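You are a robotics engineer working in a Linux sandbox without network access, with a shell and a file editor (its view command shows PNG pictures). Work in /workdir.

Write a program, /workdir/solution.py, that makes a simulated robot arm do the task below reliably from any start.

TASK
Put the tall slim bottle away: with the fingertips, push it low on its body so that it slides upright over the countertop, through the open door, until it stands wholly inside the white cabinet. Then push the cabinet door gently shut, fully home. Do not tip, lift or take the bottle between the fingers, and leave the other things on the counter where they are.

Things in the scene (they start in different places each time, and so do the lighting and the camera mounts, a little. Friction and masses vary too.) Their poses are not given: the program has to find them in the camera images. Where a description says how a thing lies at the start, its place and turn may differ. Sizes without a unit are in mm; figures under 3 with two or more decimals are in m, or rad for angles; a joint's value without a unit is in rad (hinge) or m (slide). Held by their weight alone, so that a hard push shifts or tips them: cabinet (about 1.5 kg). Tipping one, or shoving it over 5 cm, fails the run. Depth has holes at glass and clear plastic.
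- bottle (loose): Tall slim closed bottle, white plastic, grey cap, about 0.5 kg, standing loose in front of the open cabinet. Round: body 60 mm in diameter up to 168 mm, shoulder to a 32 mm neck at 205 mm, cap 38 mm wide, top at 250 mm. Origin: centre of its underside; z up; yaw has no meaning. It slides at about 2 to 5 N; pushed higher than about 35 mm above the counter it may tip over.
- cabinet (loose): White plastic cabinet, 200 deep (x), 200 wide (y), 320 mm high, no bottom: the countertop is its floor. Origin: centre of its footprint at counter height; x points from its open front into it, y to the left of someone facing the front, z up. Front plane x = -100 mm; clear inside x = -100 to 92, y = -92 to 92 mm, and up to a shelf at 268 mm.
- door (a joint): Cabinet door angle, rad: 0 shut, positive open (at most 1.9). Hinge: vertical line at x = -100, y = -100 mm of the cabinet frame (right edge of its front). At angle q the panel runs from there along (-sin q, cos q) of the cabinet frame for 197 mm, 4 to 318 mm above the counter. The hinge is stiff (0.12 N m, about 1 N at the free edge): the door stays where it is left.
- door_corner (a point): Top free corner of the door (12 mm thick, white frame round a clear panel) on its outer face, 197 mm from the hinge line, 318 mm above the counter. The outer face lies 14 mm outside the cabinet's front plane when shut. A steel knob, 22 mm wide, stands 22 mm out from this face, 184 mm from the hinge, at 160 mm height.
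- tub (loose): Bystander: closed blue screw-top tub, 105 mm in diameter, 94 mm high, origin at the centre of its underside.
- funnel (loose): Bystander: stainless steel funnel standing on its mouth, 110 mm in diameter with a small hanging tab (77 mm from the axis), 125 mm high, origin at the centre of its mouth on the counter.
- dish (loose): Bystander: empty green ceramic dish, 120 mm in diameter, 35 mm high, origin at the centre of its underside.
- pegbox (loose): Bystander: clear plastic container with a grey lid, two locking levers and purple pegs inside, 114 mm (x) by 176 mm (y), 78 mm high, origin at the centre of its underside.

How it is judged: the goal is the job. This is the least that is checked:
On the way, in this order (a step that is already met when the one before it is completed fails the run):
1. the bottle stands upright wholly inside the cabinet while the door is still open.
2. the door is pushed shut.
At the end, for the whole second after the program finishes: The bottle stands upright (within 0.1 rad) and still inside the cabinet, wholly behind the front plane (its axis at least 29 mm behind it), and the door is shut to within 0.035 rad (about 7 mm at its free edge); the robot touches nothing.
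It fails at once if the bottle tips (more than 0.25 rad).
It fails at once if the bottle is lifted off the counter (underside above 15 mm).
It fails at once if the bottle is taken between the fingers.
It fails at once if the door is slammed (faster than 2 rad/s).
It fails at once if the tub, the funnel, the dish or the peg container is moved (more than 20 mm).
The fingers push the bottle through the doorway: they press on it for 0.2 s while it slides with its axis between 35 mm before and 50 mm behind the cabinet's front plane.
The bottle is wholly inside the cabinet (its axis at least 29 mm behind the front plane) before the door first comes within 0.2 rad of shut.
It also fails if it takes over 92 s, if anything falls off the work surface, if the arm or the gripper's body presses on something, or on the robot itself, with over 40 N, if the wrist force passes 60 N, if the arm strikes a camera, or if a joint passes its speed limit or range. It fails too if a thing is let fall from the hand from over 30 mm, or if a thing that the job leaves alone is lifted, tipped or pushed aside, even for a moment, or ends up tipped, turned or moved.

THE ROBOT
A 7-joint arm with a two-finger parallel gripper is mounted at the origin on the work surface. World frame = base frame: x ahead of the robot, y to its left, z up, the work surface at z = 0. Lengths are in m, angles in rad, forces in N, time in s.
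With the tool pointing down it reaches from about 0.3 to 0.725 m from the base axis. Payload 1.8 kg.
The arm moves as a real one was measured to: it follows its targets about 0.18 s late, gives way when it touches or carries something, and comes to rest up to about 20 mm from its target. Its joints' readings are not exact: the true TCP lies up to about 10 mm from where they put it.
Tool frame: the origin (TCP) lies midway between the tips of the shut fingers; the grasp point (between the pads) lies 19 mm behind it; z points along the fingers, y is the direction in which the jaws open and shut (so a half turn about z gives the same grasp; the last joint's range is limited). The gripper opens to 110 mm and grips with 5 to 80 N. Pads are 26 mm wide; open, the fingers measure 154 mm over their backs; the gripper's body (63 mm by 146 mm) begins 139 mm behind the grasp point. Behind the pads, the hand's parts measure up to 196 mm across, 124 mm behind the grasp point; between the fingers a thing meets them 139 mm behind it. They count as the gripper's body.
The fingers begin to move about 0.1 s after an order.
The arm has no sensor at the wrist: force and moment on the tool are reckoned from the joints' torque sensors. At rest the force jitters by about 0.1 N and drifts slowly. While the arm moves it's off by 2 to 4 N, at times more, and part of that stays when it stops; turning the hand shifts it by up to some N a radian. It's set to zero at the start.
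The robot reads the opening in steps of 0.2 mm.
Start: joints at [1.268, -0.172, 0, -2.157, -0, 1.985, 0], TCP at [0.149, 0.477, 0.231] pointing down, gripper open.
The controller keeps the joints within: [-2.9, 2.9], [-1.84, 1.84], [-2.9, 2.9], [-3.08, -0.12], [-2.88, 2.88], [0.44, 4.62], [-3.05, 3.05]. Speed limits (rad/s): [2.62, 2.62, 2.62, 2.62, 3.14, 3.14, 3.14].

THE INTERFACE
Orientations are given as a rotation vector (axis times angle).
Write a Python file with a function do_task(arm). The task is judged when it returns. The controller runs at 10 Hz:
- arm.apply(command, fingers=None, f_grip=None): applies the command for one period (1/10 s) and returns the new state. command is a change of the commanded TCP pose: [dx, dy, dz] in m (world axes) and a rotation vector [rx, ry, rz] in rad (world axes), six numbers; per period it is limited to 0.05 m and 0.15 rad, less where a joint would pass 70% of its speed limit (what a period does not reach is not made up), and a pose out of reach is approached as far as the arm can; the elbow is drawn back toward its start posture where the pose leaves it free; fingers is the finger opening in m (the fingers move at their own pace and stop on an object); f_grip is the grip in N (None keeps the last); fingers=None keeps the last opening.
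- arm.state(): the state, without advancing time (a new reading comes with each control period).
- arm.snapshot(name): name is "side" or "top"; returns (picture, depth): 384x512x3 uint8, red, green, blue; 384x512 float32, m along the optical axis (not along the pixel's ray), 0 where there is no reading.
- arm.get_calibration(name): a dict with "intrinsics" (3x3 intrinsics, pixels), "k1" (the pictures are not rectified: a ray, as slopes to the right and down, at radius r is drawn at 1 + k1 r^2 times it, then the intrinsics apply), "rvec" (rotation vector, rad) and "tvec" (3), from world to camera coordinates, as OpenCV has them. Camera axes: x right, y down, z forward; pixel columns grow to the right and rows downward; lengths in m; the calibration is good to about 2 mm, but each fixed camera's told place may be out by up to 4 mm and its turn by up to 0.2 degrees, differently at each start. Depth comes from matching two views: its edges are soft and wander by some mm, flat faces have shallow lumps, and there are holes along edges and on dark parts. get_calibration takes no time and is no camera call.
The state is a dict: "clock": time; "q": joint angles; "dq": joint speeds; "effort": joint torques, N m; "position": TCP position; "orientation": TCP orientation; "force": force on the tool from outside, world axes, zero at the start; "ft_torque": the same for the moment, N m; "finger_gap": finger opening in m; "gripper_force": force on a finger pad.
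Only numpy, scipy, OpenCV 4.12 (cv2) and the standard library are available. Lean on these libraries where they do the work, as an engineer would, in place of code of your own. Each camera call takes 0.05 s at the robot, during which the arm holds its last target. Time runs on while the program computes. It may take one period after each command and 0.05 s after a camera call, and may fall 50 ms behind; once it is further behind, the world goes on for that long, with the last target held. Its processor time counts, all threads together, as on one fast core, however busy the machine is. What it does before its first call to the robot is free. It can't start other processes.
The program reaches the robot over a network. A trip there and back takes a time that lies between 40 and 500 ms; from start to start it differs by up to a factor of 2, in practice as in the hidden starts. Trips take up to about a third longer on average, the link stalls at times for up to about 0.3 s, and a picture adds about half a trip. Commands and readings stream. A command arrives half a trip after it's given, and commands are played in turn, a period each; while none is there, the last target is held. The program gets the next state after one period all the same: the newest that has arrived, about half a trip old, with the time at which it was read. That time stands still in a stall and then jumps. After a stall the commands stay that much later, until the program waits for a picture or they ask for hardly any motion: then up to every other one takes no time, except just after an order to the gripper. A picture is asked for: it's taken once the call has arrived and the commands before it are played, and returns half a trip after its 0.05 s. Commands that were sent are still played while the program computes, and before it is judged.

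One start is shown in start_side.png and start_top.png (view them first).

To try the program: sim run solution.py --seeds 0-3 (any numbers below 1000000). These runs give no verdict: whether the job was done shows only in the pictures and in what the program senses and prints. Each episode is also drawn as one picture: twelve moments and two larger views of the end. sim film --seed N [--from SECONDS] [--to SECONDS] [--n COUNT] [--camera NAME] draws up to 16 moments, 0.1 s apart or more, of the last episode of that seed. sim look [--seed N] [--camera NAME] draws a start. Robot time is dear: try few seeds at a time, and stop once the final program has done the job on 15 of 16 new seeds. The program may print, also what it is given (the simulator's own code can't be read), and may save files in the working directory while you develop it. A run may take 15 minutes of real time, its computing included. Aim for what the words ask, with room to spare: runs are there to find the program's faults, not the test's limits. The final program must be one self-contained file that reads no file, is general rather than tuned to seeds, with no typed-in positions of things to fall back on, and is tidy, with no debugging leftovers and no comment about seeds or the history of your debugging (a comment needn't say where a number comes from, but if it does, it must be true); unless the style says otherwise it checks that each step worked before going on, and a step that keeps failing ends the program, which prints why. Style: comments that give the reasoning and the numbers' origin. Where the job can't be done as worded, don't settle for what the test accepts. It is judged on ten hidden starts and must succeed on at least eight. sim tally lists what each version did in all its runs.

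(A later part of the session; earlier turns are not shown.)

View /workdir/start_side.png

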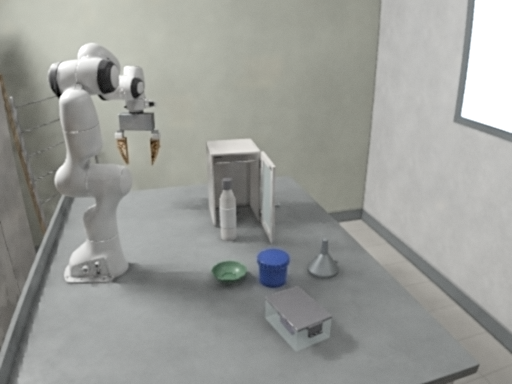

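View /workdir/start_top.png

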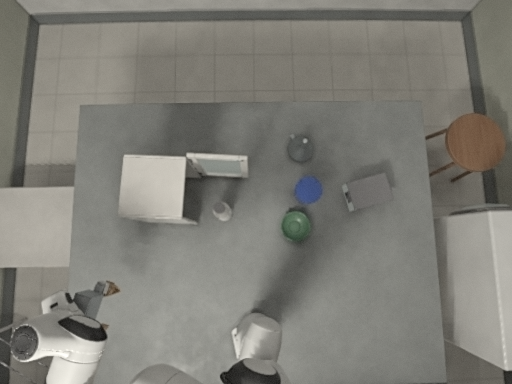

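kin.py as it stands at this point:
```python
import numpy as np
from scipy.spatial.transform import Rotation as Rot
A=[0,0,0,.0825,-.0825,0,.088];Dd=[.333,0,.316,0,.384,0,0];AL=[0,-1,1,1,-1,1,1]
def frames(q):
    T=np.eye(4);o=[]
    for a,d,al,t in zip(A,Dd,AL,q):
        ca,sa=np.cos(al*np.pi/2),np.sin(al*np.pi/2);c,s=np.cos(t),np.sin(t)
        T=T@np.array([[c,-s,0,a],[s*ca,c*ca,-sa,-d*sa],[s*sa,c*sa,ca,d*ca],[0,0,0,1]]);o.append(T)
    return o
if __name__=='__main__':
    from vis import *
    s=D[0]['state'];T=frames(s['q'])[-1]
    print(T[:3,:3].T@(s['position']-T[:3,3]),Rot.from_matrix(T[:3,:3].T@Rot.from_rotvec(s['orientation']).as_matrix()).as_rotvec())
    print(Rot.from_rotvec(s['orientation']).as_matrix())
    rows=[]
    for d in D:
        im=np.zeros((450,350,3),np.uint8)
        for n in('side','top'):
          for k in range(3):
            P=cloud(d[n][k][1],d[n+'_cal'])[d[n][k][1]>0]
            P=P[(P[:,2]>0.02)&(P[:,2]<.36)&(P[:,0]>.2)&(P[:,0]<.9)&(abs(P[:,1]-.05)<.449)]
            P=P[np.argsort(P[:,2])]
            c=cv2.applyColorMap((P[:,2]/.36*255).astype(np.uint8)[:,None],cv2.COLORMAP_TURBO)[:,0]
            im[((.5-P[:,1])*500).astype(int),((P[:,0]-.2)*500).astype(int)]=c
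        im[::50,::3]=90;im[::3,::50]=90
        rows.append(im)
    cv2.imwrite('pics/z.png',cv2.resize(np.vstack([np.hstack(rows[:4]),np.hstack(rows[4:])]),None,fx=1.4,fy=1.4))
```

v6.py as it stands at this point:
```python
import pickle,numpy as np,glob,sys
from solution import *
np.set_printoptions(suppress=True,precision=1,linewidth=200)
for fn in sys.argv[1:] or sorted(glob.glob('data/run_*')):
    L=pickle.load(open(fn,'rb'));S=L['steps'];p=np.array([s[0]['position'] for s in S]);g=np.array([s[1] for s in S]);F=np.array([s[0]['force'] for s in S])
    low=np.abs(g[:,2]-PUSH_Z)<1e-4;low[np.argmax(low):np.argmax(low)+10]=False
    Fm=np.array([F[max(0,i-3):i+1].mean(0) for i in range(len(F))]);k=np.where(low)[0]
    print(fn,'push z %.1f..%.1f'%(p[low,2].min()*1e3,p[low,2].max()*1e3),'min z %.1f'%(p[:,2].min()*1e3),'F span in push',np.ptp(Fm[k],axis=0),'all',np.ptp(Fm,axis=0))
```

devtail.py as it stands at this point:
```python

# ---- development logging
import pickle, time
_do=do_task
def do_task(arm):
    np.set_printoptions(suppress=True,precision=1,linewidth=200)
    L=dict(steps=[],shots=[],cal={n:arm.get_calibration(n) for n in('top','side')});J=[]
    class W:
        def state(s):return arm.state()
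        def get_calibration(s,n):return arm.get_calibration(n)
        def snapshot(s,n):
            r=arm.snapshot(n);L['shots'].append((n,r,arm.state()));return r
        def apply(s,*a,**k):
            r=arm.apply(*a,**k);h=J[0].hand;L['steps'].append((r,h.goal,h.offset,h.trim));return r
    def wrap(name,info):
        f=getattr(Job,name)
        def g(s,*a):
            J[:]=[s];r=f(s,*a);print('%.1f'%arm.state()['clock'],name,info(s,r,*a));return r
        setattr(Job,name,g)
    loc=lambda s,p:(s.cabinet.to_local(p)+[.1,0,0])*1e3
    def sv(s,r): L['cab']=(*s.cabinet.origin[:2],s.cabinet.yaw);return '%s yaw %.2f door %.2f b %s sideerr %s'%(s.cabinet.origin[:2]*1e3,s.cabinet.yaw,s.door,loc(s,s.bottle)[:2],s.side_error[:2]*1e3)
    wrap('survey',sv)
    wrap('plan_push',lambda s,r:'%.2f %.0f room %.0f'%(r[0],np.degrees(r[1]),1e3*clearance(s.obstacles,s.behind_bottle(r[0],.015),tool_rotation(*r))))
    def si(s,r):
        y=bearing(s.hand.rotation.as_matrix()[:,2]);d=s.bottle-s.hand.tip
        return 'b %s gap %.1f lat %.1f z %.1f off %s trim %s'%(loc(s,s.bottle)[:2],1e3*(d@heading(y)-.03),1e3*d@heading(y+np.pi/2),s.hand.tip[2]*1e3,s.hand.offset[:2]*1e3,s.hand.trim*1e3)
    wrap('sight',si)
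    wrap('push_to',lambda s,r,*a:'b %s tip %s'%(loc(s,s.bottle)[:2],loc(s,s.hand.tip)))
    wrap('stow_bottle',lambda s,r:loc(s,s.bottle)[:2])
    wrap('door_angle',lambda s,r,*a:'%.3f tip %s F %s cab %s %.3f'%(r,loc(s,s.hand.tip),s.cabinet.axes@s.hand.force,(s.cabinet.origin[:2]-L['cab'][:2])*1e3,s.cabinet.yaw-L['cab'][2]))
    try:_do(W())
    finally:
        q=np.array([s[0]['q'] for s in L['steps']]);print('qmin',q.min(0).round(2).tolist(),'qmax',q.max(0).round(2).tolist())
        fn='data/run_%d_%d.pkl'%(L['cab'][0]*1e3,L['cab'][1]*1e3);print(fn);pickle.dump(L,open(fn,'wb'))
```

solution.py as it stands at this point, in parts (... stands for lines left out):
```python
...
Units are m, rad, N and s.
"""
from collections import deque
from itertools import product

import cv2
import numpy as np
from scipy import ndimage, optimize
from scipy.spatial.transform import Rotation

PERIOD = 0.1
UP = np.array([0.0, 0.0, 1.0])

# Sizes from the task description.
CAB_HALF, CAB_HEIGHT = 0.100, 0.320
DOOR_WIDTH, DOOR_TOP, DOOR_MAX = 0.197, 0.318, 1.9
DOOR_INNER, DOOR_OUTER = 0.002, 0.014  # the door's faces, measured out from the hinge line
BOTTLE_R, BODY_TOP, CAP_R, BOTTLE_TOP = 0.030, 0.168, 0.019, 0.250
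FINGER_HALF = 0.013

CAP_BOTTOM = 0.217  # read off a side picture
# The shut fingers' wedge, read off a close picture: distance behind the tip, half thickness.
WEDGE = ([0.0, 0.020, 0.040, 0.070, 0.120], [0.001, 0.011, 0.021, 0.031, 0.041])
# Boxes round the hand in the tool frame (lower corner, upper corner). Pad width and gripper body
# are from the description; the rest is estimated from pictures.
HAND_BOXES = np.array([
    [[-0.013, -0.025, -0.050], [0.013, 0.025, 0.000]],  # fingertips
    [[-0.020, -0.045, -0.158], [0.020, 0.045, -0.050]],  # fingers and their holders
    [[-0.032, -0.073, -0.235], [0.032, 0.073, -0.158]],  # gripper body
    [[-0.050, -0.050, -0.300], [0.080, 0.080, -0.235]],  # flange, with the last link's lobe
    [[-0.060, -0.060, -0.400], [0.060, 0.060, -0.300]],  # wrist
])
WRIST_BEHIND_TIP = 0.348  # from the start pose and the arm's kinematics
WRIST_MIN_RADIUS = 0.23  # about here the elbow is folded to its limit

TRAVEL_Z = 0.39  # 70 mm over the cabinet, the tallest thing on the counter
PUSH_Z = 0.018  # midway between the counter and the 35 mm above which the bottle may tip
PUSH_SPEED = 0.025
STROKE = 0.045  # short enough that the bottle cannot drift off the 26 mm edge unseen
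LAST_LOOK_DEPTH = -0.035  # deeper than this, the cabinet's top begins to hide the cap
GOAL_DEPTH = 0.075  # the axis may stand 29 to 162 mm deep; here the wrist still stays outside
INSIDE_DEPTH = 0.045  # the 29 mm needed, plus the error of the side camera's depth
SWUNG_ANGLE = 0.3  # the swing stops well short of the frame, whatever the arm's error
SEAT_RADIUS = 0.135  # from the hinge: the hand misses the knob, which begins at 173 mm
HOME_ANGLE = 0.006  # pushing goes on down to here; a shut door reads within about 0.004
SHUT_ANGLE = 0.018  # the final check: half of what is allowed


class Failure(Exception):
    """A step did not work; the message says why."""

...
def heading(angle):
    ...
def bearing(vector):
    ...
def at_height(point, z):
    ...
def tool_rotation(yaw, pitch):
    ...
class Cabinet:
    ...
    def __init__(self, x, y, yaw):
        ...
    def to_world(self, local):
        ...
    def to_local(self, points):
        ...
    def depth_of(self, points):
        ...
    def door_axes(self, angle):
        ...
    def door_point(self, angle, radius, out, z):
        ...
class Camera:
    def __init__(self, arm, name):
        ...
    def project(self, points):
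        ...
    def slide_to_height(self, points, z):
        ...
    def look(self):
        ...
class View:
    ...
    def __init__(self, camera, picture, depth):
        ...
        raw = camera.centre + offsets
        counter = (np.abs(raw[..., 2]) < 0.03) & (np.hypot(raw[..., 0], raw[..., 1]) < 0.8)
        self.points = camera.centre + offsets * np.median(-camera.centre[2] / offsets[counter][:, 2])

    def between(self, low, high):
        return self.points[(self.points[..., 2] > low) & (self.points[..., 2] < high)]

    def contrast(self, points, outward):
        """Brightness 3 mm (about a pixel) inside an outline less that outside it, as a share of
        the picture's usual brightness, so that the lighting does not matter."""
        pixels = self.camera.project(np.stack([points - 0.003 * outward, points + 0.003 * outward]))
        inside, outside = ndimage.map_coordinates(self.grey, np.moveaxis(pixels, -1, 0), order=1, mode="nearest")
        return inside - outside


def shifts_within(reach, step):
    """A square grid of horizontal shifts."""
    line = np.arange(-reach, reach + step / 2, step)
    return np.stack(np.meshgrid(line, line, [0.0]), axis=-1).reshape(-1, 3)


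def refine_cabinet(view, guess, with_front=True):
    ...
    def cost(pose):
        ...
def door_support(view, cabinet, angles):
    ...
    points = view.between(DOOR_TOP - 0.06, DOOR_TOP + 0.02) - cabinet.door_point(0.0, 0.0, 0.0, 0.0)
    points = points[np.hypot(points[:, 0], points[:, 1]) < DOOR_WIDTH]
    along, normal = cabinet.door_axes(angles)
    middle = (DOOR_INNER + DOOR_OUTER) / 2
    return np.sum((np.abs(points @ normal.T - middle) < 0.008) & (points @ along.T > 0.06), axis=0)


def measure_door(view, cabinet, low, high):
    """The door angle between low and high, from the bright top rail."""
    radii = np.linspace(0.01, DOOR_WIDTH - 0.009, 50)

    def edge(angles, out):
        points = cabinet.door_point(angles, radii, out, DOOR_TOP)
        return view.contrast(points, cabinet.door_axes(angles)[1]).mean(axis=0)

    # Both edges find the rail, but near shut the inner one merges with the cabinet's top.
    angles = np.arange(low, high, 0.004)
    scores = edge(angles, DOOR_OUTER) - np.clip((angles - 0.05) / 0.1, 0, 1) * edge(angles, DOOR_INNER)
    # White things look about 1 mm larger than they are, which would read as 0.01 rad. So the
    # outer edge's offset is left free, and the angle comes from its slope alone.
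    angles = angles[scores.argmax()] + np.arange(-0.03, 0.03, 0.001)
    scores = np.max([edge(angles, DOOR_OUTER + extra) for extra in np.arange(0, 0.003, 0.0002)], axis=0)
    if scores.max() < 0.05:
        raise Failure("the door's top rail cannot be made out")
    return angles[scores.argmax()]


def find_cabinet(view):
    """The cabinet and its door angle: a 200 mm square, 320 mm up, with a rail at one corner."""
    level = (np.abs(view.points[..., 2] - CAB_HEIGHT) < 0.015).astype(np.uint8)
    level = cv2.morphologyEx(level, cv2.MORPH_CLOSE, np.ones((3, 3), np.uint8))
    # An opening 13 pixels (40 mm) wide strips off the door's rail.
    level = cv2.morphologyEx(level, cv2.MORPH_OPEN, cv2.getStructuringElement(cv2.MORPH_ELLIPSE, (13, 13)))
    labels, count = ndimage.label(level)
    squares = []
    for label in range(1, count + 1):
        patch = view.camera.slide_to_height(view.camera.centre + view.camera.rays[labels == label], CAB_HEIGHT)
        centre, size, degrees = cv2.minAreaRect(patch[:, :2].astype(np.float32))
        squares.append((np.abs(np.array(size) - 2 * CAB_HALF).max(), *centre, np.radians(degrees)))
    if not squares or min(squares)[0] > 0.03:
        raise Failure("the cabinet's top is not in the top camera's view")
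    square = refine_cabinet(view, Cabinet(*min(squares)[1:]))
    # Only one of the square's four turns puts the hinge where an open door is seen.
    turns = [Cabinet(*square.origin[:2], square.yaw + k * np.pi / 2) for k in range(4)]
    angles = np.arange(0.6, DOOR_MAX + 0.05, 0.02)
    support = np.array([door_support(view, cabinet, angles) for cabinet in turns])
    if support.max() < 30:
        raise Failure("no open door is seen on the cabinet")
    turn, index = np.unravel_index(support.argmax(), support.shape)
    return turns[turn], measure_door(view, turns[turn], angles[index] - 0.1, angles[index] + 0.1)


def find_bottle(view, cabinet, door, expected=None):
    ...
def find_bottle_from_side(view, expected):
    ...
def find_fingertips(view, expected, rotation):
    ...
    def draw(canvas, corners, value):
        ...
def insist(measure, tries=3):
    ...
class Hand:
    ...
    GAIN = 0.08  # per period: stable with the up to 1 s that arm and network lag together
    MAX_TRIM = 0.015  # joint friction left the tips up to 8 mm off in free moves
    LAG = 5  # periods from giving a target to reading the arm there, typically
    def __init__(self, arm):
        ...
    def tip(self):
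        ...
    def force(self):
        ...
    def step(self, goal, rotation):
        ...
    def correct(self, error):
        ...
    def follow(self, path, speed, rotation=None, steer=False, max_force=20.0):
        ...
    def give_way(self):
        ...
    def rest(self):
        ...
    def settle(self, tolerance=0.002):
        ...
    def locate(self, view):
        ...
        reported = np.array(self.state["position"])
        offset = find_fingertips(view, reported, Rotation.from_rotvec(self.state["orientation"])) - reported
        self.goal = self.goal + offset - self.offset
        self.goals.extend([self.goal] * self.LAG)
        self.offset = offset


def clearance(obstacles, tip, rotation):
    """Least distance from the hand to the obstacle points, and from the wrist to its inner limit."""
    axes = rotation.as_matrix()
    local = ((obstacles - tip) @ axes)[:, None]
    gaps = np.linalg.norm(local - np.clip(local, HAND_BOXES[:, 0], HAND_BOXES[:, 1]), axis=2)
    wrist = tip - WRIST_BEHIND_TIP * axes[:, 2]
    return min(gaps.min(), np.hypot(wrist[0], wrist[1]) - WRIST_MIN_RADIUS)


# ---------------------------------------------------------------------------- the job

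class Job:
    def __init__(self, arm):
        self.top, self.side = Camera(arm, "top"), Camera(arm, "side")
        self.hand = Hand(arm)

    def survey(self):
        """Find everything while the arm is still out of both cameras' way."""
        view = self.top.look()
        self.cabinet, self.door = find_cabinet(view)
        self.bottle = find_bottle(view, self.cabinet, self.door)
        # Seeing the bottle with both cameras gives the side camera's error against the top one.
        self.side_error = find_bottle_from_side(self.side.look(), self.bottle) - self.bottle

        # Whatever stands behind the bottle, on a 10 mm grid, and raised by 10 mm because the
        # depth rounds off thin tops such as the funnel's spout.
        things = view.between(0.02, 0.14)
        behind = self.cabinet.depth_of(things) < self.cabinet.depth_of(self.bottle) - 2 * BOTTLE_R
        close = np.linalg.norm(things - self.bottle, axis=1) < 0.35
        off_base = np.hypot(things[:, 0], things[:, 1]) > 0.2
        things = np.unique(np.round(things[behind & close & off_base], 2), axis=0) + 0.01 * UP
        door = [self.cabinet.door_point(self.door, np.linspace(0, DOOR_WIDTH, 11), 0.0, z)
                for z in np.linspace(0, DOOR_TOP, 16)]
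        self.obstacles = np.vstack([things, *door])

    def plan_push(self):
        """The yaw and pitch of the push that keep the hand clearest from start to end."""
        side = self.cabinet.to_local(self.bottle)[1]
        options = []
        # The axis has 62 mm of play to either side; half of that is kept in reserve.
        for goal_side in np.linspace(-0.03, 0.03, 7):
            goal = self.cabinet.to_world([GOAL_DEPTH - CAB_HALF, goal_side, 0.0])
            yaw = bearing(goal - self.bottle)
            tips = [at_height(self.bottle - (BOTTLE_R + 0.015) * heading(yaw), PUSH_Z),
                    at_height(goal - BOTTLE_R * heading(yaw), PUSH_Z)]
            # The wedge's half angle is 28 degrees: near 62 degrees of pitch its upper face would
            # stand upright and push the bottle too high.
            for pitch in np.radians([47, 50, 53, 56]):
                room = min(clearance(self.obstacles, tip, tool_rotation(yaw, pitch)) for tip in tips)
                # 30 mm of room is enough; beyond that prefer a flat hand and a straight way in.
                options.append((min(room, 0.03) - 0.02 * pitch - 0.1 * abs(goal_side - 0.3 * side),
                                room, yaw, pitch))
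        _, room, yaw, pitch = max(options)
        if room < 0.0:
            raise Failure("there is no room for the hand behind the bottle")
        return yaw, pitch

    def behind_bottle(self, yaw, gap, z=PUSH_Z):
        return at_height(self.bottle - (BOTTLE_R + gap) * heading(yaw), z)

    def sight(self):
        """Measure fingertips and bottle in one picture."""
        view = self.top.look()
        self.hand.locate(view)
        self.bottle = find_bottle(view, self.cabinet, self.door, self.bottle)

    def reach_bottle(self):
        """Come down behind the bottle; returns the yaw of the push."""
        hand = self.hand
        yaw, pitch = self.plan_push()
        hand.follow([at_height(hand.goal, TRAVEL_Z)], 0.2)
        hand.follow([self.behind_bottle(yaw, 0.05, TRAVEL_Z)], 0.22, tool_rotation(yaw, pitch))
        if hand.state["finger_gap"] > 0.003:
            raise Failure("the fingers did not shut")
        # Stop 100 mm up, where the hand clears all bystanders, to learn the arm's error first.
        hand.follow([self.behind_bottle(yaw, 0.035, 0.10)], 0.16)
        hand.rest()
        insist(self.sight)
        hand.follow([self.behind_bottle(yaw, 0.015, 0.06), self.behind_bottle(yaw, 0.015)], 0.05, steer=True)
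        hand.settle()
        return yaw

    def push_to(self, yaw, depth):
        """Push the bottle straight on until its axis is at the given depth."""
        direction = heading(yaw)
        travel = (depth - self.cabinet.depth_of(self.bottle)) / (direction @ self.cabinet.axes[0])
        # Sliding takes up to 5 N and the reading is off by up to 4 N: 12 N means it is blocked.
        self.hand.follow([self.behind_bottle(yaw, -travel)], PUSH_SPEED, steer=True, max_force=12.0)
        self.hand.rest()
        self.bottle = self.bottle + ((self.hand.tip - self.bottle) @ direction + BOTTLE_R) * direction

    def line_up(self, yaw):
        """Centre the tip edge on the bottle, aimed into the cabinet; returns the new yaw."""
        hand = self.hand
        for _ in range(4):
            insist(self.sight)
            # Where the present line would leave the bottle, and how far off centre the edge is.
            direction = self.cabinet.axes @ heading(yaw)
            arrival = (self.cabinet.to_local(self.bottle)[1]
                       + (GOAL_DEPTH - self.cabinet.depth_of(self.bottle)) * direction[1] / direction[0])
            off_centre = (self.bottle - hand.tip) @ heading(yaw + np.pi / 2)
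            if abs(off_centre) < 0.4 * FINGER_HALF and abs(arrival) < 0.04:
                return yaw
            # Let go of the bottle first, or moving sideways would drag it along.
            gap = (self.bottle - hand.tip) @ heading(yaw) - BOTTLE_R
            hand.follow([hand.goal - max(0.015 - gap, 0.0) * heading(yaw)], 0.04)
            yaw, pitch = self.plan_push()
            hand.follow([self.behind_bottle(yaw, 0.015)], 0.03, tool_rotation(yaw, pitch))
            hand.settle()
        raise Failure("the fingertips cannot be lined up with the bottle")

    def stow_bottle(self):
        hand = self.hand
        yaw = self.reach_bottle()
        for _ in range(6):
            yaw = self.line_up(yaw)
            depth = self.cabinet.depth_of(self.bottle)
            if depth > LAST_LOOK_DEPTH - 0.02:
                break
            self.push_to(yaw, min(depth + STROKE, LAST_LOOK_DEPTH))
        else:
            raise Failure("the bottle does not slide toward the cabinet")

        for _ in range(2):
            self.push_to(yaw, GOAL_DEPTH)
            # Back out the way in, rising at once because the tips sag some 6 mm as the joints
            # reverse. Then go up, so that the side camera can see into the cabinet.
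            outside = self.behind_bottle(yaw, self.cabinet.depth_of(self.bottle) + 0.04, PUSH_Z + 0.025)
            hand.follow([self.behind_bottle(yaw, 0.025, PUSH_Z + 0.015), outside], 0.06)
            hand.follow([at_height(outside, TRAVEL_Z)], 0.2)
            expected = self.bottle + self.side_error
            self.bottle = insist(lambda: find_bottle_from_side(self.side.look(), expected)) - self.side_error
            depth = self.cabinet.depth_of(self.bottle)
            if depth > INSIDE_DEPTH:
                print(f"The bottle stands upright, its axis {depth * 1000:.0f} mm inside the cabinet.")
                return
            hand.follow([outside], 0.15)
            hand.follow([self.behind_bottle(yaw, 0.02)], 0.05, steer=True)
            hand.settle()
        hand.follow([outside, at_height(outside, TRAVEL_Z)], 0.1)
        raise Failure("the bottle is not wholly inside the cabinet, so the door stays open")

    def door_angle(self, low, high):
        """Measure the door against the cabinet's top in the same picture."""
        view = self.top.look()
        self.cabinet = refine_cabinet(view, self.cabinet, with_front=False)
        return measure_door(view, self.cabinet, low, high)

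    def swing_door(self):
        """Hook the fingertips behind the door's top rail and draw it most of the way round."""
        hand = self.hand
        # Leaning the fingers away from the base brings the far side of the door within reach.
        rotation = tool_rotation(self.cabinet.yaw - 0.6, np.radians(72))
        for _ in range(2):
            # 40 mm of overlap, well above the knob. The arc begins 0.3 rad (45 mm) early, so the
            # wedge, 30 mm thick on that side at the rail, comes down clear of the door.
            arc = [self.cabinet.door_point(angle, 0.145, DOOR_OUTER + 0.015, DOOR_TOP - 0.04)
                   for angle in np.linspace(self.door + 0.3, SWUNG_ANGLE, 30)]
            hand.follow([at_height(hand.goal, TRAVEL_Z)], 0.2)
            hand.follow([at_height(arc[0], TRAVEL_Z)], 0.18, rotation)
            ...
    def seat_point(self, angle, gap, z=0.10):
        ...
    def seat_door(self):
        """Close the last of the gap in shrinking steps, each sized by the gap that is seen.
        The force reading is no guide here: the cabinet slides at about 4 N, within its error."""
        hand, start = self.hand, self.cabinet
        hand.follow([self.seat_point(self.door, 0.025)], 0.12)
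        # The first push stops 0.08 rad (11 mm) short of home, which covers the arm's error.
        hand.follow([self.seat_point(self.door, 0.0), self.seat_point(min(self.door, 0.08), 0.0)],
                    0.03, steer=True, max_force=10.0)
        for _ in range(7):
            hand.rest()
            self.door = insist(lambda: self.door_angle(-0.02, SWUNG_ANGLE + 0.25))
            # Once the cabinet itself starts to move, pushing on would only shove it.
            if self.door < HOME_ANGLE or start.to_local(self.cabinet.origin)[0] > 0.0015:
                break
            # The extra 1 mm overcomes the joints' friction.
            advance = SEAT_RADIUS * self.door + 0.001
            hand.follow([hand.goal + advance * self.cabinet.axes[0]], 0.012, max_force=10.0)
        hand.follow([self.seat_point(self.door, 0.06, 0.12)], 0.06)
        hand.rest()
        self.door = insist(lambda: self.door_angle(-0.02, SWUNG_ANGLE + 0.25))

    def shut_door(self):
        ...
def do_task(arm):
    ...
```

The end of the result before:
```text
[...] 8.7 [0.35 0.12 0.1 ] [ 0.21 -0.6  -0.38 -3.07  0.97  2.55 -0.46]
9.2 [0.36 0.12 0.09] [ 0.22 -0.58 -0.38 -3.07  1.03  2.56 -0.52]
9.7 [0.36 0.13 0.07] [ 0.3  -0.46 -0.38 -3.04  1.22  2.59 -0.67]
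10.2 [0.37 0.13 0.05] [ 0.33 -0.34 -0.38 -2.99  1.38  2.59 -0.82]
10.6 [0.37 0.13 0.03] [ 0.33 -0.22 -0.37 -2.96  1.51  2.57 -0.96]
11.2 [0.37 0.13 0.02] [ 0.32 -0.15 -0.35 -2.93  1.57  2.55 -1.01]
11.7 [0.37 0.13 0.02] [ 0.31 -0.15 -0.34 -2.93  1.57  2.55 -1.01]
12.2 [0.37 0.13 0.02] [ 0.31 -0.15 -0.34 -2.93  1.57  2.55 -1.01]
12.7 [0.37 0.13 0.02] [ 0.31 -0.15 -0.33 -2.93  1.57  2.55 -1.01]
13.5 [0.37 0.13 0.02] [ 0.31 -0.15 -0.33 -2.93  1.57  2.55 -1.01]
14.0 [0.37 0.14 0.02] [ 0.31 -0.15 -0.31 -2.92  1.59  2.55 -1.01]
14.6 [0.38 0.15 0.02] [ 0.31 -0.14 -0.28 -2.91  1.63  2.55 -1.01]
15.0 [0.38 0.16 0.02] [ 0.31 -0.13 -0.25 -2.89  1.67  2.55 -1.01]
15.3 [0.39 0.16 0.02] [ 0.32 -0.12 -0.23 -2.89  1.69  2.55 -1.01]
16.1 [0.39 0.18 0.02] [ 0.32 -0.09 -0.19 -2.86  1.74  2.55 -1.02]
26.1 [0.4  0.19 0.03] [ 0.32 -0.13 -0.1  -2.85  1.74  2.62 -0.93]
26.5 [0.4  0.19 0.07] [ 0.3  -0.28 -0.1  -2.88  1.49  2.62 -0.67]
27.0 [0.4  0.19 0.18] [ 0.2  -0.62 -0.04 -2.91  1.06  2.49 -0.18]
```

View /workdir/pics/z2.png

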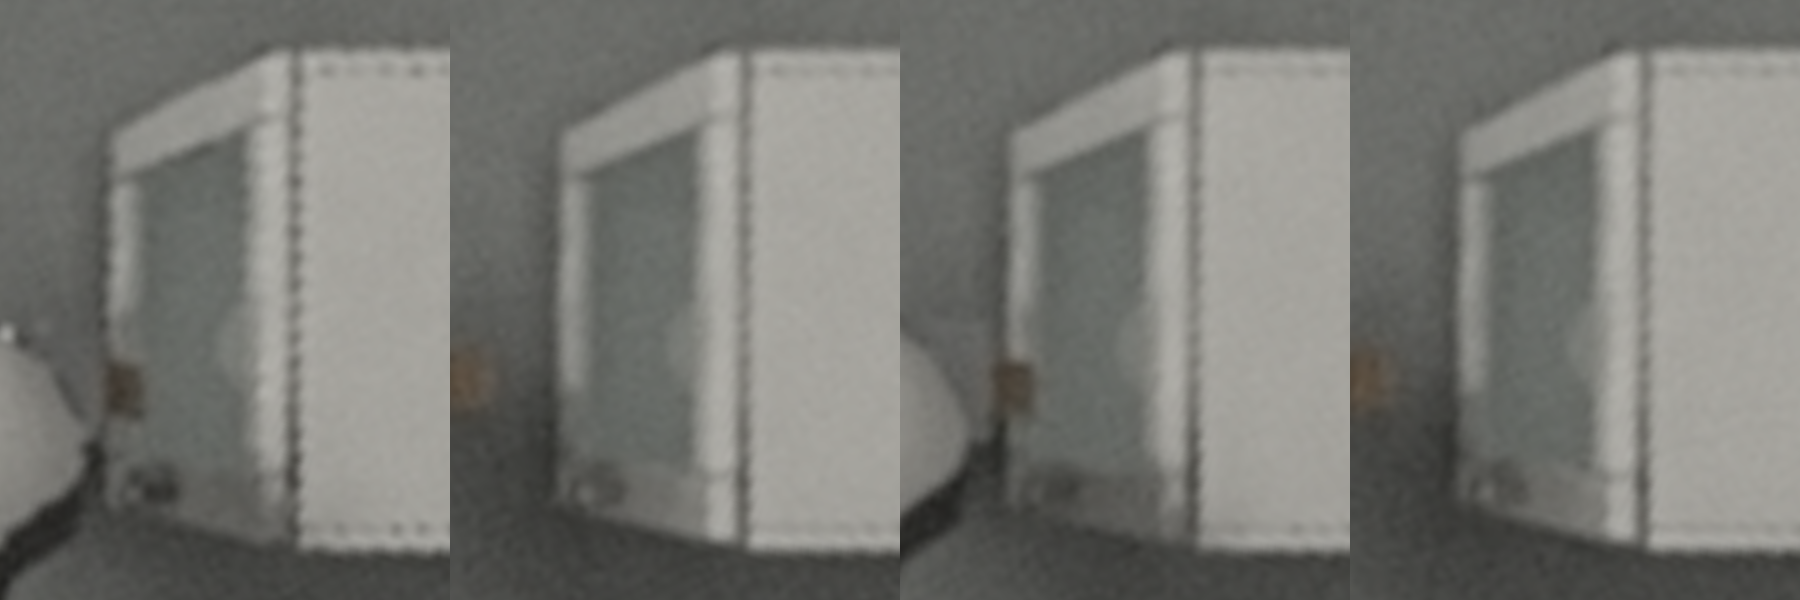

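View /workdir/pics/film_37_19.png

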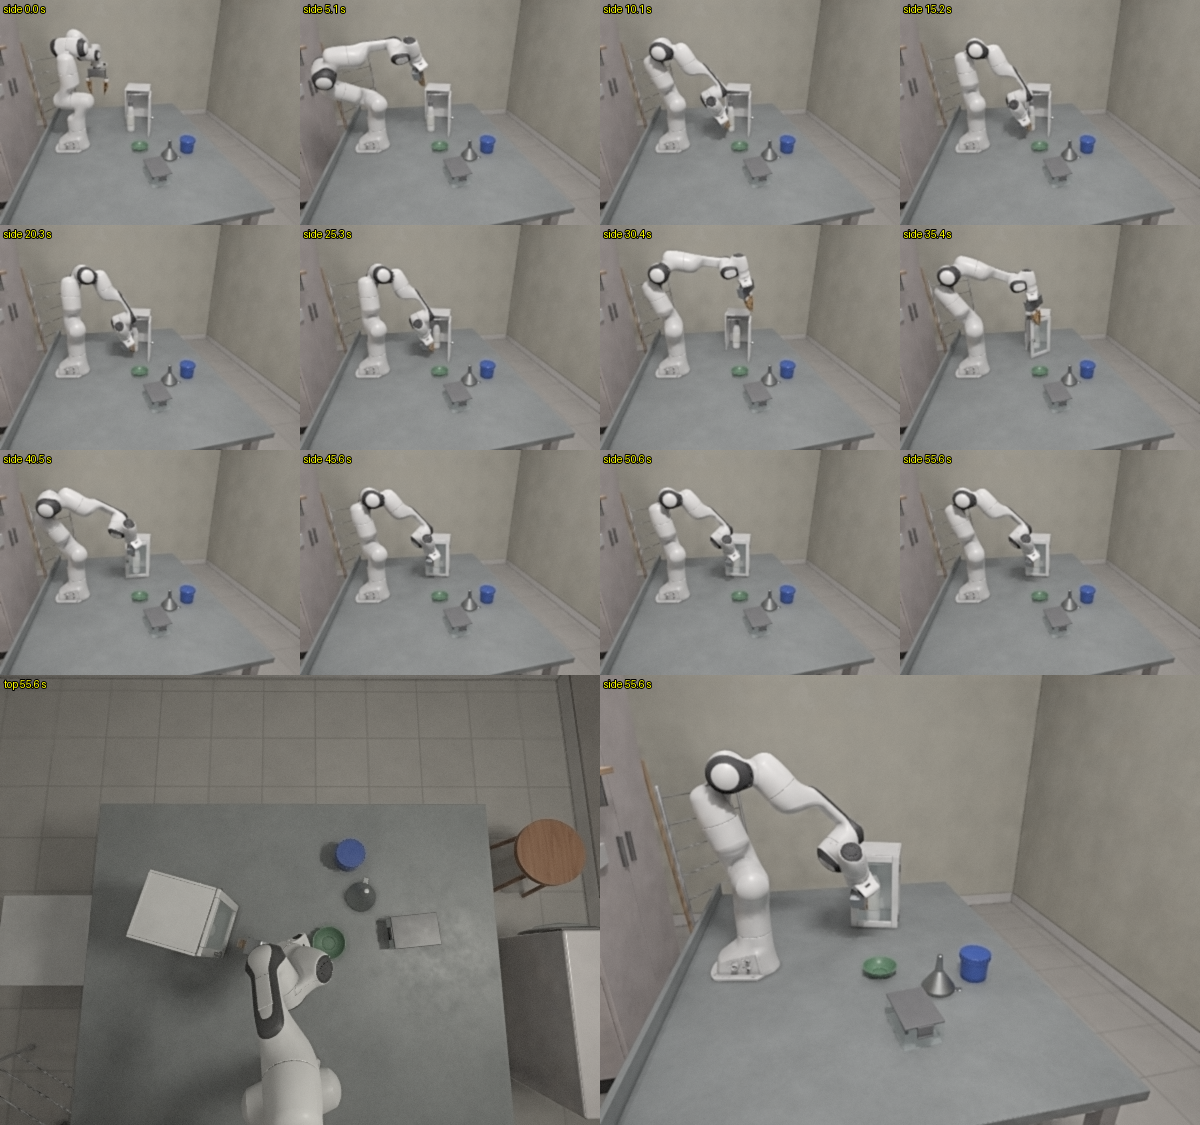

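```bash
cd /workdir; python3 - <<'E'
s=open('solution.py').read()
def rep(a,b):
    global s
    assert s.count(a)==1,a
    s=s.replace(a,b)
a=s.index('def measure_door');b=s.index('def find_cabinet')
s=s[:a]+'''def measure_door(view, cabinet, low, high):
    """The door angle between low and high, from the two edges of the bright top rail."""
    radii = np.linspace(0.02, DOOR_WIDTH - 0.012, 45)
    angles = np.arange(low, high, 0.004)
    normals = cabinet.door_axes(angles)[1]
    scores = (view.contrast(cabinet.door_point(angles, radii, DOOR_OUTER, DOOR_TOP), normals)
              + view.contrast(cabinet.door_point(angles, radii, DOOR_INNER, DOOR_TOP), -normals)).mean(axis=0)
    if scores.max() < 0.05:
        raise Failure("the door's top rail cannot be made out")
    angle = angles[scores.argmax()]
    return angle if angle > 0.07 else measure_seam(view, cabinet, radii, angle)


def measure_seam(view, cabinet, radii, guess):
    """The angle of a nearly shut door, from how the dark seam behind it widens toward the free
    edge. The seam is narrower than a pixel, but its summed darkness still gives its width."""
    step = 0.0005
    outs = np.arange(-0.006, 0.035, step)
    rows = view.brightness(np.stack([cabinet.door_point(0.0, radii, out, DOOR_TOP) for out in outs], axis=1))
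    widths = []
    for radius, row in zip(radii, rows):
        # From the cabinet's top to the rail's brightest place; both count as white, shadow or not.
        on_rail = np.abs(outs - max(guess, 0.0) * radius - (DOOR_INNER + DOOR_OUTER) / 2) < 0.005
        row = row[:np.argmax(row * on_rail) + 1]
        widths.append(step * np.sum(1 - row / np.linspace(row[0], row[-1], len(row))) / SEAM_DARKNESS)
    return stats.theilslopes(widths, radii)[0]


'''+s[b:]
a=s.index('    def contrast');b=s.index('def shifts_within')
s=s[:a]+'''    def brightness(self, points):
        """As a share of the picture's mean, so that the lighting does not matter."""
        pixels = np.moveaxis(self.camera.project(points), -1, 0)
        return ndimage.map_coordinates(self.grey, pixels, order=1, mode="nearest")

    def contrast(self, points, outward):
        """Brightness 3 mm (about a pixel) inside an outline, less that as far outside."""
        return self.brightness(points - 0.003 * outward) - self.brightness(points + 0.003 * outward)


'''+s[b:]
rep("ndimage, optimize","ndimage, optimize, stats")
rep("CAP_BOTTOM = 0.217  # read off a side picture\n","CAP_BOTTOM = 0.217  # read off a side picture\nSEAM_DARKNESS = 0.7  # in pictures, the gap behind a door ajar is this much darker than the top\n")
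open('solution.py','w').write(s)
E
cat > t6.py <<'E'
from solution import *
import pickle,sys,glob
for fn in sys.argv[1:] or sorted(glob.glob('data/run_*')):
    L=pickle.load(open(fn,'rb'))
    class A:
        def get_calibration(s,n):return L['cal'][n]
    c=Camera(A(),'top');v=View(c,*L['shots'][0][1]);cab,q=find_cabinet(v);c0=cab
    k0=[i for i,x in enumerate(L['shots']) if x[0]=='side'][-1];o=[]
    for k,(n,im,s) in enumerate(L['shots'][k0+1:]):
        v=View(c,*im);cab=refine_cabinet(v,cab,False);a=measure_door(v,cab,-.02,1.9)
        o.append('%.3f(%.1f)'%(a,1e3*cab.depth_of(s['position'])))
        if k==1: p=[v.brightness(cab.door_point(0.,np.array([.17,.18]),x,.318)).mean() for x in np.arange(-.006,.02,.001)];dk=1-min(p[:18])/p[0]
    print(fn[9:16],'%.3f dark %.2f'%(q,dk),*o)
E
python3 t6.py
cat > mc.py <<'E'
from solution import *
from kin import frames
def ik(p,R,q3):
    R=R.as_matrix()
    def f(q):
        T=frames(q)[-1];return np.r_[100*(T[:3,3]+.3483*T[:3,2]-p),30*Rotation.from_matrix(T[:3,:3]@R.T).as_rotvec(),.05*(q[2]-q3)]
    return optimize.least_squares(f,[0.2,-.3,q3,-2.7,1,2.4,-.6]).x
for tip,yaw in(((.37,.13),1.09),((.345,.135),1.12),((.315,.14),1.15)):
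  for dy,pit in((0,47),(0,56),(.3,47),(.3,56)):
    R=tool_rotation(yaw+dy,np.radians(pit));w=np.r_[tip,0]-.348*R.as_matrix()[:,2]
    print(tip,dy,pit,'r %.3f'%np.hypot(*w[:2]),['%.2f'%ik(np.r_[tip,z],R,-.38)[3] for z in(.018,.06,.1,.15,.2,.3)])
E
python3 mc.py
```

```text
481_339 1.564 dark 0.66 0.272(-112.1) 0.049(-25.9) 0.006(-18.4) 0.007(-72.3) 0.007(-22.5) 0.007(-72.0)
489_371 1.528 dark 0.47 0.232(-106.9) 0.013(-20.0) -0.000(-17.3) 0.001(-17.6) 0.001(-17.2) 0.001(-17.0) 0.002(-17.2) -0.001(-17.1) 0.001(-67.1)
514_419 1.560 dark 0.86 0.296(-118.2) 0.096(-33.0) 0.008(-20.7) -0.000(-19.2) 0.000(-73.3)
549_250 1.668 dark 0.74 0.328(-113.4) 0.104(-30.9) 0.001(-16.0) 0.000(-71.7)
561_231 1.492 dark 0.44 0.296(-110.9) 0.084(-27.1) 0.003(-15.3) 0.002(-69.2)
581_323 1.704 dark 0.89 0.264(-108.5) 0.062(-21.6) 0.004(-14.8) 0.003(-65.0)
581_334 1.568 dark 0.60 0.292(-118.5) 0.042(-30.9) 0.001(-23.7) 0.000(-23.6) 0.001(-23.5) -0.000(-23.3) 0.000(-23.3) -0.000(-23.2) -0.000(-76.8)
585_352 1.560 dark 0.85 0.272(-110.8) 0.072(-23.3) 0.002(-13.5) 0.002(-65.2)
(0.37, 0.13) 0 47 r 0.272 ['-2.93', '-2.99', '-3.03', '-3.05', '-3.01', '-2.84']
(0.37, 0.13) 0 56 r 0.283 ['-2.93', '-3.00', '-3.03', '-3.01', '-2.95', '-2.75']
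(0.37, 0.13) 0.3 47 r 0.343 ['-2.78', '-2.82', '-2.83', '-2.82', '-2.78', '-2.63']
(0.37, 0.13) 0.3 56 r 0.341 ['-2.82', '-2.85', '-2.85', '-2.83', '-2.77', '-2.59']
(0.345, 0.135) 0 47 r 0.254 ['-2.99', '-3.06', '-3.11', '-3.11', '-3.06', '-2.88']
(0.345, 0.135) 0 56 r 0.263 ['-2.99', '-3.07', '-3.10', '-3.07', '-3.00', '-2.79']
(0.345, 0.135) 0.3 47 r 0.325 ['-2.84', '-2.88', '-2.89', '-2.88', '-2.83', '-2.67']
(0.345, 0.135) 0.3 56 r 0.321 ['-2.88', '-2.92', '-2.92', '-2.89', '-2.82', '-2.63']
(0.315, 0.14) 0 47 r 0.231 ['-3.07', '-3.15', '-3.20', '-3.19', '-3.12', '-2.92']
(0.315, 0.14) 0 56 r 0.238 ['-3.08', '-3.17', '-3.19', '-3.14', '-3.06', '-2.84']
(0.315, 0.14) 0.3 47 r 0.302 ['-2.91', '-2.96', '-2.97', '-2.95', '-2.90', '-2.73']
(0.315, 0.14) 0.3 56 r 0.296 ['-2.96', '-3.00', '-3.00', '-2.96', '-2.89', '-2.69']
```

```bash
cd /workdir; python3 - <<'E'
s=open('solution.py').read()
def rep(a,b):
    global s
    assert s.count(a)==1,a
    s=s.replace(a,b)
rep('''WRIST_MIN_RADIUS = 0.23  # about here the elbow is folded to its limit
''','''# By the same kinematics, the elbow is folded to its limit when the wrist is 0.23 m from the base
# axis with the tips on the counter, or 0.27 m with the tips 100 to 150 mm up.
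WRIST_MIN_RADIUS, WRIST_EASY_RADIUS = 0.23, 0.31
''')
rep("HOME_ANGLE = 0.006  # pushing goes on down to here; a shut door reads within about 0.004","HOME_ANGLE = 0.005  # pushing goes on down to here; a shut door reads within about 0.003")
a=s.index('def clearance');b=s.index('# ---------------------------------------------------------------------------- the job')
s=s[:a]+'''def wrist_radius(tip, rotation):
    return np.linalg.norm((tip - rotation.apply([0.0, 0.0, WRIST_BEHIND_TIP]))[:2])


def climbing_rotation(tip, yaw, pitch):
    """The pushing posture, turned just enough to keep the elbow off its limit on the way up or down."""
    for extra in np.linspace(0.0, 0.35, 8):
        rotation = tool_rotation(yaw + extra, pitch)
        if wrist_radius(tip, rotation) > WRIST_EASY_RADIUS:
            break
    return rotation


def clearance(obstacles, tip, rotation):
    """Least distance from the hand to the obstacle points, and from the wrist to its inner limit."""
    local = rotation.inv().apply(obstacles - tip)[:, None]
    gaps = np.linalg.norm(local - np.clip(local, HAND_BOXES[:, 0], HAND_BOXES[:, 1]), axis=2)
    return min(gaps.min(), wrist_radius(tip, rotation) - WRIST_MIN_RADIUS)


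'''+s[b:]
a=s.index('class Job:');b=s.index('    def door_angle')
s=s[:a]+'''class Job:
    def __init__(self, arm):
        self.top, self.side = Camera(arm, "top"), Camera(arm, "side")
        self.hand = Hand(arm)
        self.cabinet = self.door = self.bottle = self.side_error = self.obstacles = None  # set by survey
        self.yaw = self.pitch = None  # set by plan_push

    def survey(self):
        """Find everything while the arm is still out of both cameras' way."""
        view = self.top.look()
        self.cabinet, self.door = find_cabinet(view)
        self.bottle = find_bottle(view, self.cabinet, self.door)
        # Seeing the bottle with both cameras gives the side camera's error against the top one.
        self.side_error = find_bottle_from_side(self.side.look(), self.bottle) - self.bottle

        # Whatever stands behind the bottle, on a 10 mm grid, and raised by 10 mm because the
        # depth rounds off thin tops such as the funnel's spout.
        things = view.between(0.02, 0.14)
        behind = self.cabinet.depth_of(things) < self.cabinet.depth_of(self.bottle) - 2 * BOTTLE_R
        close = np.linalg.norm(things - self.bottle, axis=1) < 0.35
        off_base = np.hypot(things[:, 0], things[:, 1]) > 0.2
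        things = np.unique(np.round(things[behind & close & off_base], 2), axis=0) + 0.01 * UP
        door = [self.cabinet.door_point(self.door, np.linspace(0, DOOR_WIDTH, 11), 0.0, z)
                for z in np.linspace(0, DOOR_TOP, 16)]
        self.obstacles = np.vstack([things, *door])

    def plan_push(self):
        """Choose the yaw and pitch that keep the hand clear at the push's start and end."""
        side = self.cabinet.to_local(self.bottle)[1]
        options = []
        # The axis has 62 mm of play to either side; half of that is kept in reserve.
        for goal_side in np.linspace(-0.03, 0.03, 7):
            goal = self.cabinet.to_world([GOAL_DEPTH - CAB_HALF, goal_side, 0.0])
            yaw = bearing(goal - self.bottle)
            tips = [at_height(self.bottle - (BOTTLE_R + STANDOFF) * heading(yaw), PUSH_Z),
                    at_height(goal - BOTTLE_R * heading(yaw), PUSH_Z)]
            # The wedge's half angle is 28 degrees: near 62 degrees of pitch its upper face would
            # stand upright and push the bottle too high.
            for pitch in np.radians([47, 50, 53, 56]):
                room = min(clearance(self.obstacles, tip, tool_rotation(yaw, pitch)) for tip in tips)
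                # 30 mm of room is enough; beyond that prefer a flat hand and a straight way in.
                merit = min(room, 0.03) - 0.02 * pitch - 0.1 * abs(goal_side - 0.3 * side)
                options.append((merit, room, yaw, pitch))
        _, room, self.yaw, self.pitch = max(options)
        if room <= 0.0:
            raise Failure("there is no room for the hand behind the bottle")

    def behind_bottle(self, gap, z=PUSH_Z):
        """The point on the line of the push that lies gap short of touching the bottle."""
        return at_height(self.bottle - (BOTTLE_R + gap) * heading(self.yaw), z)

    def sight(self):
        """Measure fingertips and bottle in one picture."""
        view = self.top.look()
        self.hand.locate(view)
        self.bottle = find_bottle(view, self.cabinet, self.door, self.bottle)

    def come_down(self):
        """From a little way up and back, to just behind the bottle's foot."""
        self.hand.follow([self.behind_bottle(STANDOFF, 0.05), self.behind_bottle(STANDOFF)], 0.05,
                         tool_rotation(self.yaw, self.pitch), steer=True)
        self.hand.settle()

    def reach_bottle(self):
        hand = self.hand
        self.plan_push()
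        above = self.behind_bottle(0.05, TRAVEL_Z)
        hand.follow([at_height(hand.goal, TRAVEL_Z)], 0.2)
        hand.follow([above], 0.22, climbing_rotation(above, self.yaw, self.pitch))
        if hand.state["finger_gap"] > 0.003:
            raise Failure("the fingers did not shut")
        # Stop 100 mm up, where the hand clears all bystanders, to learn the arm's error first.
        hand.follow([self.behind_bottle(0.035, 0.10)], 0.16)
        hand.rest()
        insist(self.sight)
        self.come_down()

    def line_up(self):
        """See to it that the tip edge is centred on the bottle and aimed into the cabinet."""
        hand = self.hand
        for _ in range(4):
            insist(self.sight)
            # Where across the cabinet the present line ends, and how far off centre the edge is.
            to_go = GOAL_DEPTH - self.cabinet.depth_of(self.bottle)
            arrival = self.cabinet.to_local(self.bottle)[1] + to_go * np.tan(self.yaw - self.cabinet.yaw)
            off_centre = (self.bottle - hand.tip) @ heading(self.yaw + np.pi / 2)
            if abs(off_centre) < FINGER_HALF / 2 and abs(arrival) < 0.04:
                return
            # Let go of the bottle first, or moving sideways would drag it along.
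            gap = (self.bottle - hand.tip) @ heading(self.yaw) - BOTTLE_R
            hand.follow([hand.goal - max(STANDOFF - gap, 0.0) * heading(self.yaw)], 0.04)
            self.plan_push()
            hand.follow([self.behind_bottle(STANDOFF)], 0.03, tool_rotation(self.yaw, self.pitch))
            hand.settle()
        raise Failure("the fingertips cannot be lined up with the bottle")

    def push_to(self, depth):
        """Push the bottle straight on until its axis is at the given depth."""
        direction = heading(self.yaw)
        travel = (depth - self.cabinet.depth_of(self.bottle)) / np.cos(self.yaw - self.cabinet.yaw)
        # Sliding takes up to 5 N and the reading is off by up to 4 N: 12 N means it is blocked.
        self.hand.follow([self.behind_bottle(-travel)], PUSH_SPEED, steer=True, max_force=12.0)
        self.hand.rest()
        self.bottle = self.bottle + ((self.hand.tip - self.bottle) @ direction + BOTTLE_R) * direction

    def withdraw(self):
        """Leave the cabinet by the way in, then go up, out of the side camera's line of sight.
        Returns the point at which the climb began."""
        hand = self.hand
        outside = self.behind_bottle(self.cabinet.depth_of(self.bottle) + 0.04, PUSH_Z + 0.025)
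        # Rise at once, because the tips sag some 6 mm as the joints reverse.
        hand.follow([self.behind_bottle(0.025, PUSH_Z + 0.015), outside], 0.06)
        hand.follow([at_height(outside, 0.07)], 0.1, climbing_rotation(outside, self.yaw, self.pitch))
        hand.follow([at_height(outside, TRAVEL_Z)], 0.2)
        return at_height(outside, 0.07)

    def stow_bottle(self):
        self.reach_bottle()
        for _ in range(6):
            self.line_up()
            depth = self.cabinet.depth_of(self.bottle)
            if depth > LAST_LOOK_DEPTH - 0.02:
                break
            self.push_to(min(depth + STROKE, LAST_LOOK_DEPTH))
        else:
            raise Failure("the bottle does not slide toward the cabinet")

        outside = None
        for _ in range(2):
            if outside is not None:
                self.hand.follow([outside], 0.15)
                self.come_down()
            self.push_to(GOAL_DEPTH)
            outside = self.withdraw()
            expected = self.bottle + self.side_error
            self.bottle = insist(lambda: find_bottle_from_side(self.side.look(), expected)) - self.side_error
            depth = self.cabinet.depth_of(self.bottle)
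            if depth > INSIDE_DEPTH:
                print(f"The bottle stands upright, its axis {depth * 1000:.0f} mm inside the cabinet.")
                return
        raise Failure("the bottle is not wholly inside the cabinet, so the door stays open")

'''+s[b:]
rep("PUSH_SPEED = 0.025\n","PUSH_SPEED = 0.025\nSTANDOFF = 0.015  # gap to the bottle while lining up: twice the arm's error after a sighting\n")
rep("""        hand.follow([self.seat_point(self.door, 0.025)], 0.12)""","""        hand.follow([self.seat_point(self.door, 0.025)], 0.12)""")
open('solution.py','w').write(s)
d=open('devtail.py').read()
d=d.replace("'%.2f %.0f room %.0f'%(r[0],np.degrees(r[1]),1e3*clearance(s.obstacles,s.behind_bottle(r[0],.015),tool_rotation(*r)))","'%.2f %.0f room %.0f'%(s.yaw,np.degrees(s.pitch),1e3*clearance(s.obstacles,s.behind_bottle(.015),tool_rotation(s.yaw,s.pitch)))")
open('devtail.py','w').write(d)
E
cat solution.py devtail.py > dev.py; sim run dev.py --seeds 19; sed -n 1,60p solution.py; sed -n '/def door_angle/,$p' solution.py
```

```text
seed 19: ran (52.01 s, 0.27 s of it while the program computed)
  peaks (forces smoothed over 0.04 s; joint_speed as a share of its limit): {'wrist_N': 2.16, 'joint_speed': 0.32}
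  printed:
    0.7 survey [481.9 339.8] yaw 1.30 door 1.56 b [-86.6  44.3] sideerr [-3.  3.]
    0.7 plan_push 1.09 47 room 40
    9.1 sight b [-85.9  45.3] gap 32.9 lat -15.1 z 95.7 off [0.9 2.7] trim [0. 0. 0.]
    13.3 sight b [-86.1  45.2] gap 18.4 lat -0.6 z 18.2 off [0. 0.] trim [ 6.2 -2.5 -0.1]
    17.1 push_to b [-44.1  36.2] tip [-73.2  43.9  17. ]
    17.7 sight b [-45.6  37.3] gap -0.8 lat -0.3 z 16.9 off [ 0. -1.] trim [ 4.3 -1.5 -2.1]
    23.4 push_to b [68.5 13. ] tip [39.2 19.5 18.2]
    The bottle stands upright, its axis 71 mm inside the cabinet.
    29.0 stow_bottle [71.4 13.9]
    39.9 door_angle 0.268 tip [-111.6    7.3  271.7] F [-0.6 -1.9 -1.8] cab [0.3 1.4] -0.001
    44.9 door_angle 0.038 tip [-25.8  34.2  99.1] F [-0.1 -1.9 -0.4] cab [0.4 1.6] 0.000
    46.8 door_angle 0.008 tip [-19.9  35.6  99.7] F [ 0.2 -2.1 -2.1] cab [0.3 1.5] -0.001
    48.3 door_angle 0.004 tip [-18.7  36.1  99.6] F [ 0.7 -1.  -1.6] cab [0.4 1.6] -0.000
    50.6 door_angle 0.004 tip [-72.4  29.7 112.4] F [ 0.8 -1.7 -1.3] cab [0.4 1.7] -0.001
    The door is shut: 0.004 rad.
    qmin [0.07, -0.98, -0.66, -2.96, -0.0, 1.61, -1.03] qmax [1.27, 0.11, 0.08, -1.79, 1.98, 2.67, 1.1]
    data/run_481_339.pkl
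seed 19 drawn, picture: /workdir/pics/film_38_19.png
1 run
"""Slide the bottle into the cabinet with the fingertips, then push the door shut.

The fingers stay shut throughout. Their tips then form one straight edge, 26 mm wide. Held
level, that edge is a flat pusher: a round bottle follows it as long as it touches the flat.
So the push is made in short strokes, and between them the top camera measures both bottle
and fingertips. Measuring both with one camera cancels its mounting error and the error of
the joint readings.

The door is closed in two parts. Its outer face is turned away from the robot, so it is first
swung from above, which takes under 1 N. It is then seated low down: at the top, about 5 N
would rock the 1.5 kg cabinet (15 N x 100 mm / 300 mm).

Units are m, rad, N and s.
"""
from collections import deque
from itertools import product

import cv2
import numpy as np
from scipy import ndimage, optimize, stats
from scipy.spatial.transform import Rotation

PERIOD = 0.1
UP = np.array([0.0, 0.0, 1.0])

# Sizes from the task description.
CAB_HALF, CAB_HEIGHT = 0.100, 0.320
DOOR_WIDTH, DOOR_TOP, DOOR_MAX = 0.197, 0.318, 1.9
DOOR_INNER, DOOR_OUTER = 0.002, 0.014  # the door's faces, measured out from the hinge line
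BOTTLE_R, BODY_TOP, CAP_R, BOTTLE_TOP = 0.030, 0.168, 0.019, 0.250
FINGER_HALF = 0.013

CAP_BOTTOM = 0.217  # read off a side picture
SEAM_DARKNESS = 0.7  # in pictures, the gap behind a door ajar is this much darker than the top
# The shut fingers' wedge, read off a close picture: distance behind the tip, half thickness.
WEDGE = ([0.0, 0.020, 0.040, 0.070, 0.120], [0.001, 0.011, 0.021, 0.031, 0.041])
# Boxes round the hand in the tool frame (lower corner, upper corner). Pad width and gripper body
# are from the description; the rest is estimated from pictures.
HAND_BOXES = np.array([
    [[-0.013, -0.025, -0.050], [0.013, 0.025, 0.000]],  # fingertips
    [[-0.020, -0.045, -0.158], [0.020, 0.045, -0.050]],  # fingers and their holders
    [[-0.032, -0.073, -0.235], [0.032, 0.073, -0.158]],  # gripper body
    [[-0.050, -0.050, -0.300], [0.080, 0.080, -0.235]],  # flange, with the last link's lobe
    [[-0.060, -0.060, -0.400], [0.060, 0.060, -0.300]],  # wrist
])
WRIST_BEHIND_TIP = 0.348  # from the start pose and the arm's kinematics
# By the same kinematics, the elbow is folded to its limit when the wrist is 0.23 m from the base
# axis with the tips on the counter, or 0.27 m with the tips 100 to 150 mm up.
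WRIST_MIN_RADIUS, WRIST_EASY_RADIUS = 0.23, 0.31

TRAVEL_Z = 0.39  # 70 mm over the cabinet, the tallest thing on the counter
PUSH_Z = 0.018  # midway between the counter and the 35 mm above which the bottle may tip
PUSH_SPEED = 0.025
STANDOFF = 0.015  # gap to the bottle while lining up: twice the arm's error after a sighting
STROKE = 0.045  # short enough that the bottle cannot drift off the 26 mm edge unseen
LAST_LOOK_DEPTH = -0.035  # deeper than this, the cabinet's top begins to hide the cap
GOAL_DEPTH = 0.075  # the axis may stand 29 to 162 mm deep; here the wrist still stays outside
INSIDE_DEPTH = 0.045  # the 29 mm needed, plus the error of the side camera's depth
SWUNG_ANGLE = 0.3  # the swing stops well short of the frame, whatever the arm's error
SEAT_RADIUS = 0.135  # from the hinge: the hand misses the knob, which begins at 173 mm
    def door_angle(self, low, high):
        """Measure the door against the cabinet's top in the same picture."""
        view = self.top.look()
        self.cabinet = refine_cabinet(view, self.cabinet, with_front=False)
        return measure_door(view, self.cabinet, low, high)

    def swing_door(self):
        """Hook the fingertips behind the door's top rail and draw it most of the way round."""
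        hand = self.hand
        # Leaning the fingers away from the base brings the far side of the door within reach.
        rotation = tool_rotation(self.cabinet.yaw - 0.6, np.radians(72))
        for _ in range(2):
            # 40 mm of overlap, well above the knob. The arc begins 0.3 rad (45 mm) early, so the
            # wedge, 30 mm thick on that side at the rail, comes down clear of the door.
            arc = [self.cabinet.door_point(angle, 0.145, DOOR_OUTER + 0.015, DOOR_TOP - 0.04)
                   for angle in np.linspace(self.door + 0.3, SWUNG_ANGLE, 30)]
            hand.follow([at_height(hand.goal, TRAVEL_Z)], 0.2)
            hand.follow([at_height(arc[0], TRAVEL_Z)], 0.18, rotation)
            hand.follow([arc[0]], 0.1)
            hand.follow(arc, 0.06, max_force=10.0)  # 0.4 rad/s, a fifth of a slam
            # Step back and lean the hand away, which uncovers the door for the top camera.
            hand.follow([self.seat_point(SWUNG_ANGLE, 0.06, DOOR_TOP - 0.04)], 0.08,
                        tool_rotation(self.cabinet.yaw, np.radians(48)))
            hand.rest()
            self.door = insist(lambda: self.door_angle(-0.02, DOOR_MAX))
            if self.door < SWUNG_ANGLE + 0.2:
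                return
        raise Failure(f"the door does not swing: it stands at {self.door:.2f} rad")

    def seat_point(self, angle, gap, z=0.10):
        """A place before the door. At 100 mm height the cabinet takes 15 N to rock, and the
        hand clears all bystanders."""
        return self.cabinet.door_point(angle, SEAT_RADIUS, DOOR_OUTER + gap, z)

    def seat_door(self):
        """Close the last of the gap in shrinking steps, each sized by the gap that is seen.
        The force reading is no guide here: the cabinet slides at about 4 N, within its error."""
        hand, start = self.hand, self.cabinet
        hand.follow([self.seat_point(self.door, 0.025)], 0.12)
        # The first push stops 0.08 rad (11 mm) short of home, which covers the arm's error.
        hand.follow([self.seat_point(self.door, 0.0), self.seat_point(min(self.door, 0.08), 0.0)],
                    0.03, steer=True, max_force=10.0)
        for _ in range(7):
            hand.rest()
            self.door = insist(lambda: self.door_angle(-0.02, SWUNG_ANGLE + 0.25))
            # Once the cabinet itself starts to move, pushing on would only shove it.
            if self.door < HOME_ANGLE or start.to_local(self.cabinet.origin)[0] > 0.0015:
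                break
            # The extra 1 mm overcomes the joints' friction.
            advance = SEAT_RADIUS * self.door + 0.001
            hand.follow([hand.goal + advance * self.cabinet.axes[0]], 0.012, max_force=10.0)
        hand.follow([self.seat_point(self.door, 0.06, 0.12)], 0.06)
        hand.rest()
        self.door = insist(lambda: self.door_angle(-0.02, SWUNG_ANGLE + 0.25))

    def shut_door(self):
        self.swing_door()
        for _ in range(2):
            self.seat_door()
            if self.door < SHUT_ANGLE:
                print(f"The door is shut: {self.door:.3f} rad.")
                return
        raise Failure(f"the door will not go home: it stands at {self.door:.3f} rad")


def do_task(arm):
    job = Job(arm)
    try:
        insist(job.survey)
        job.stow_bottle()
        job.shut_door()
    except Failure as reason:
        print(f"Stopped: {reason}.")
```

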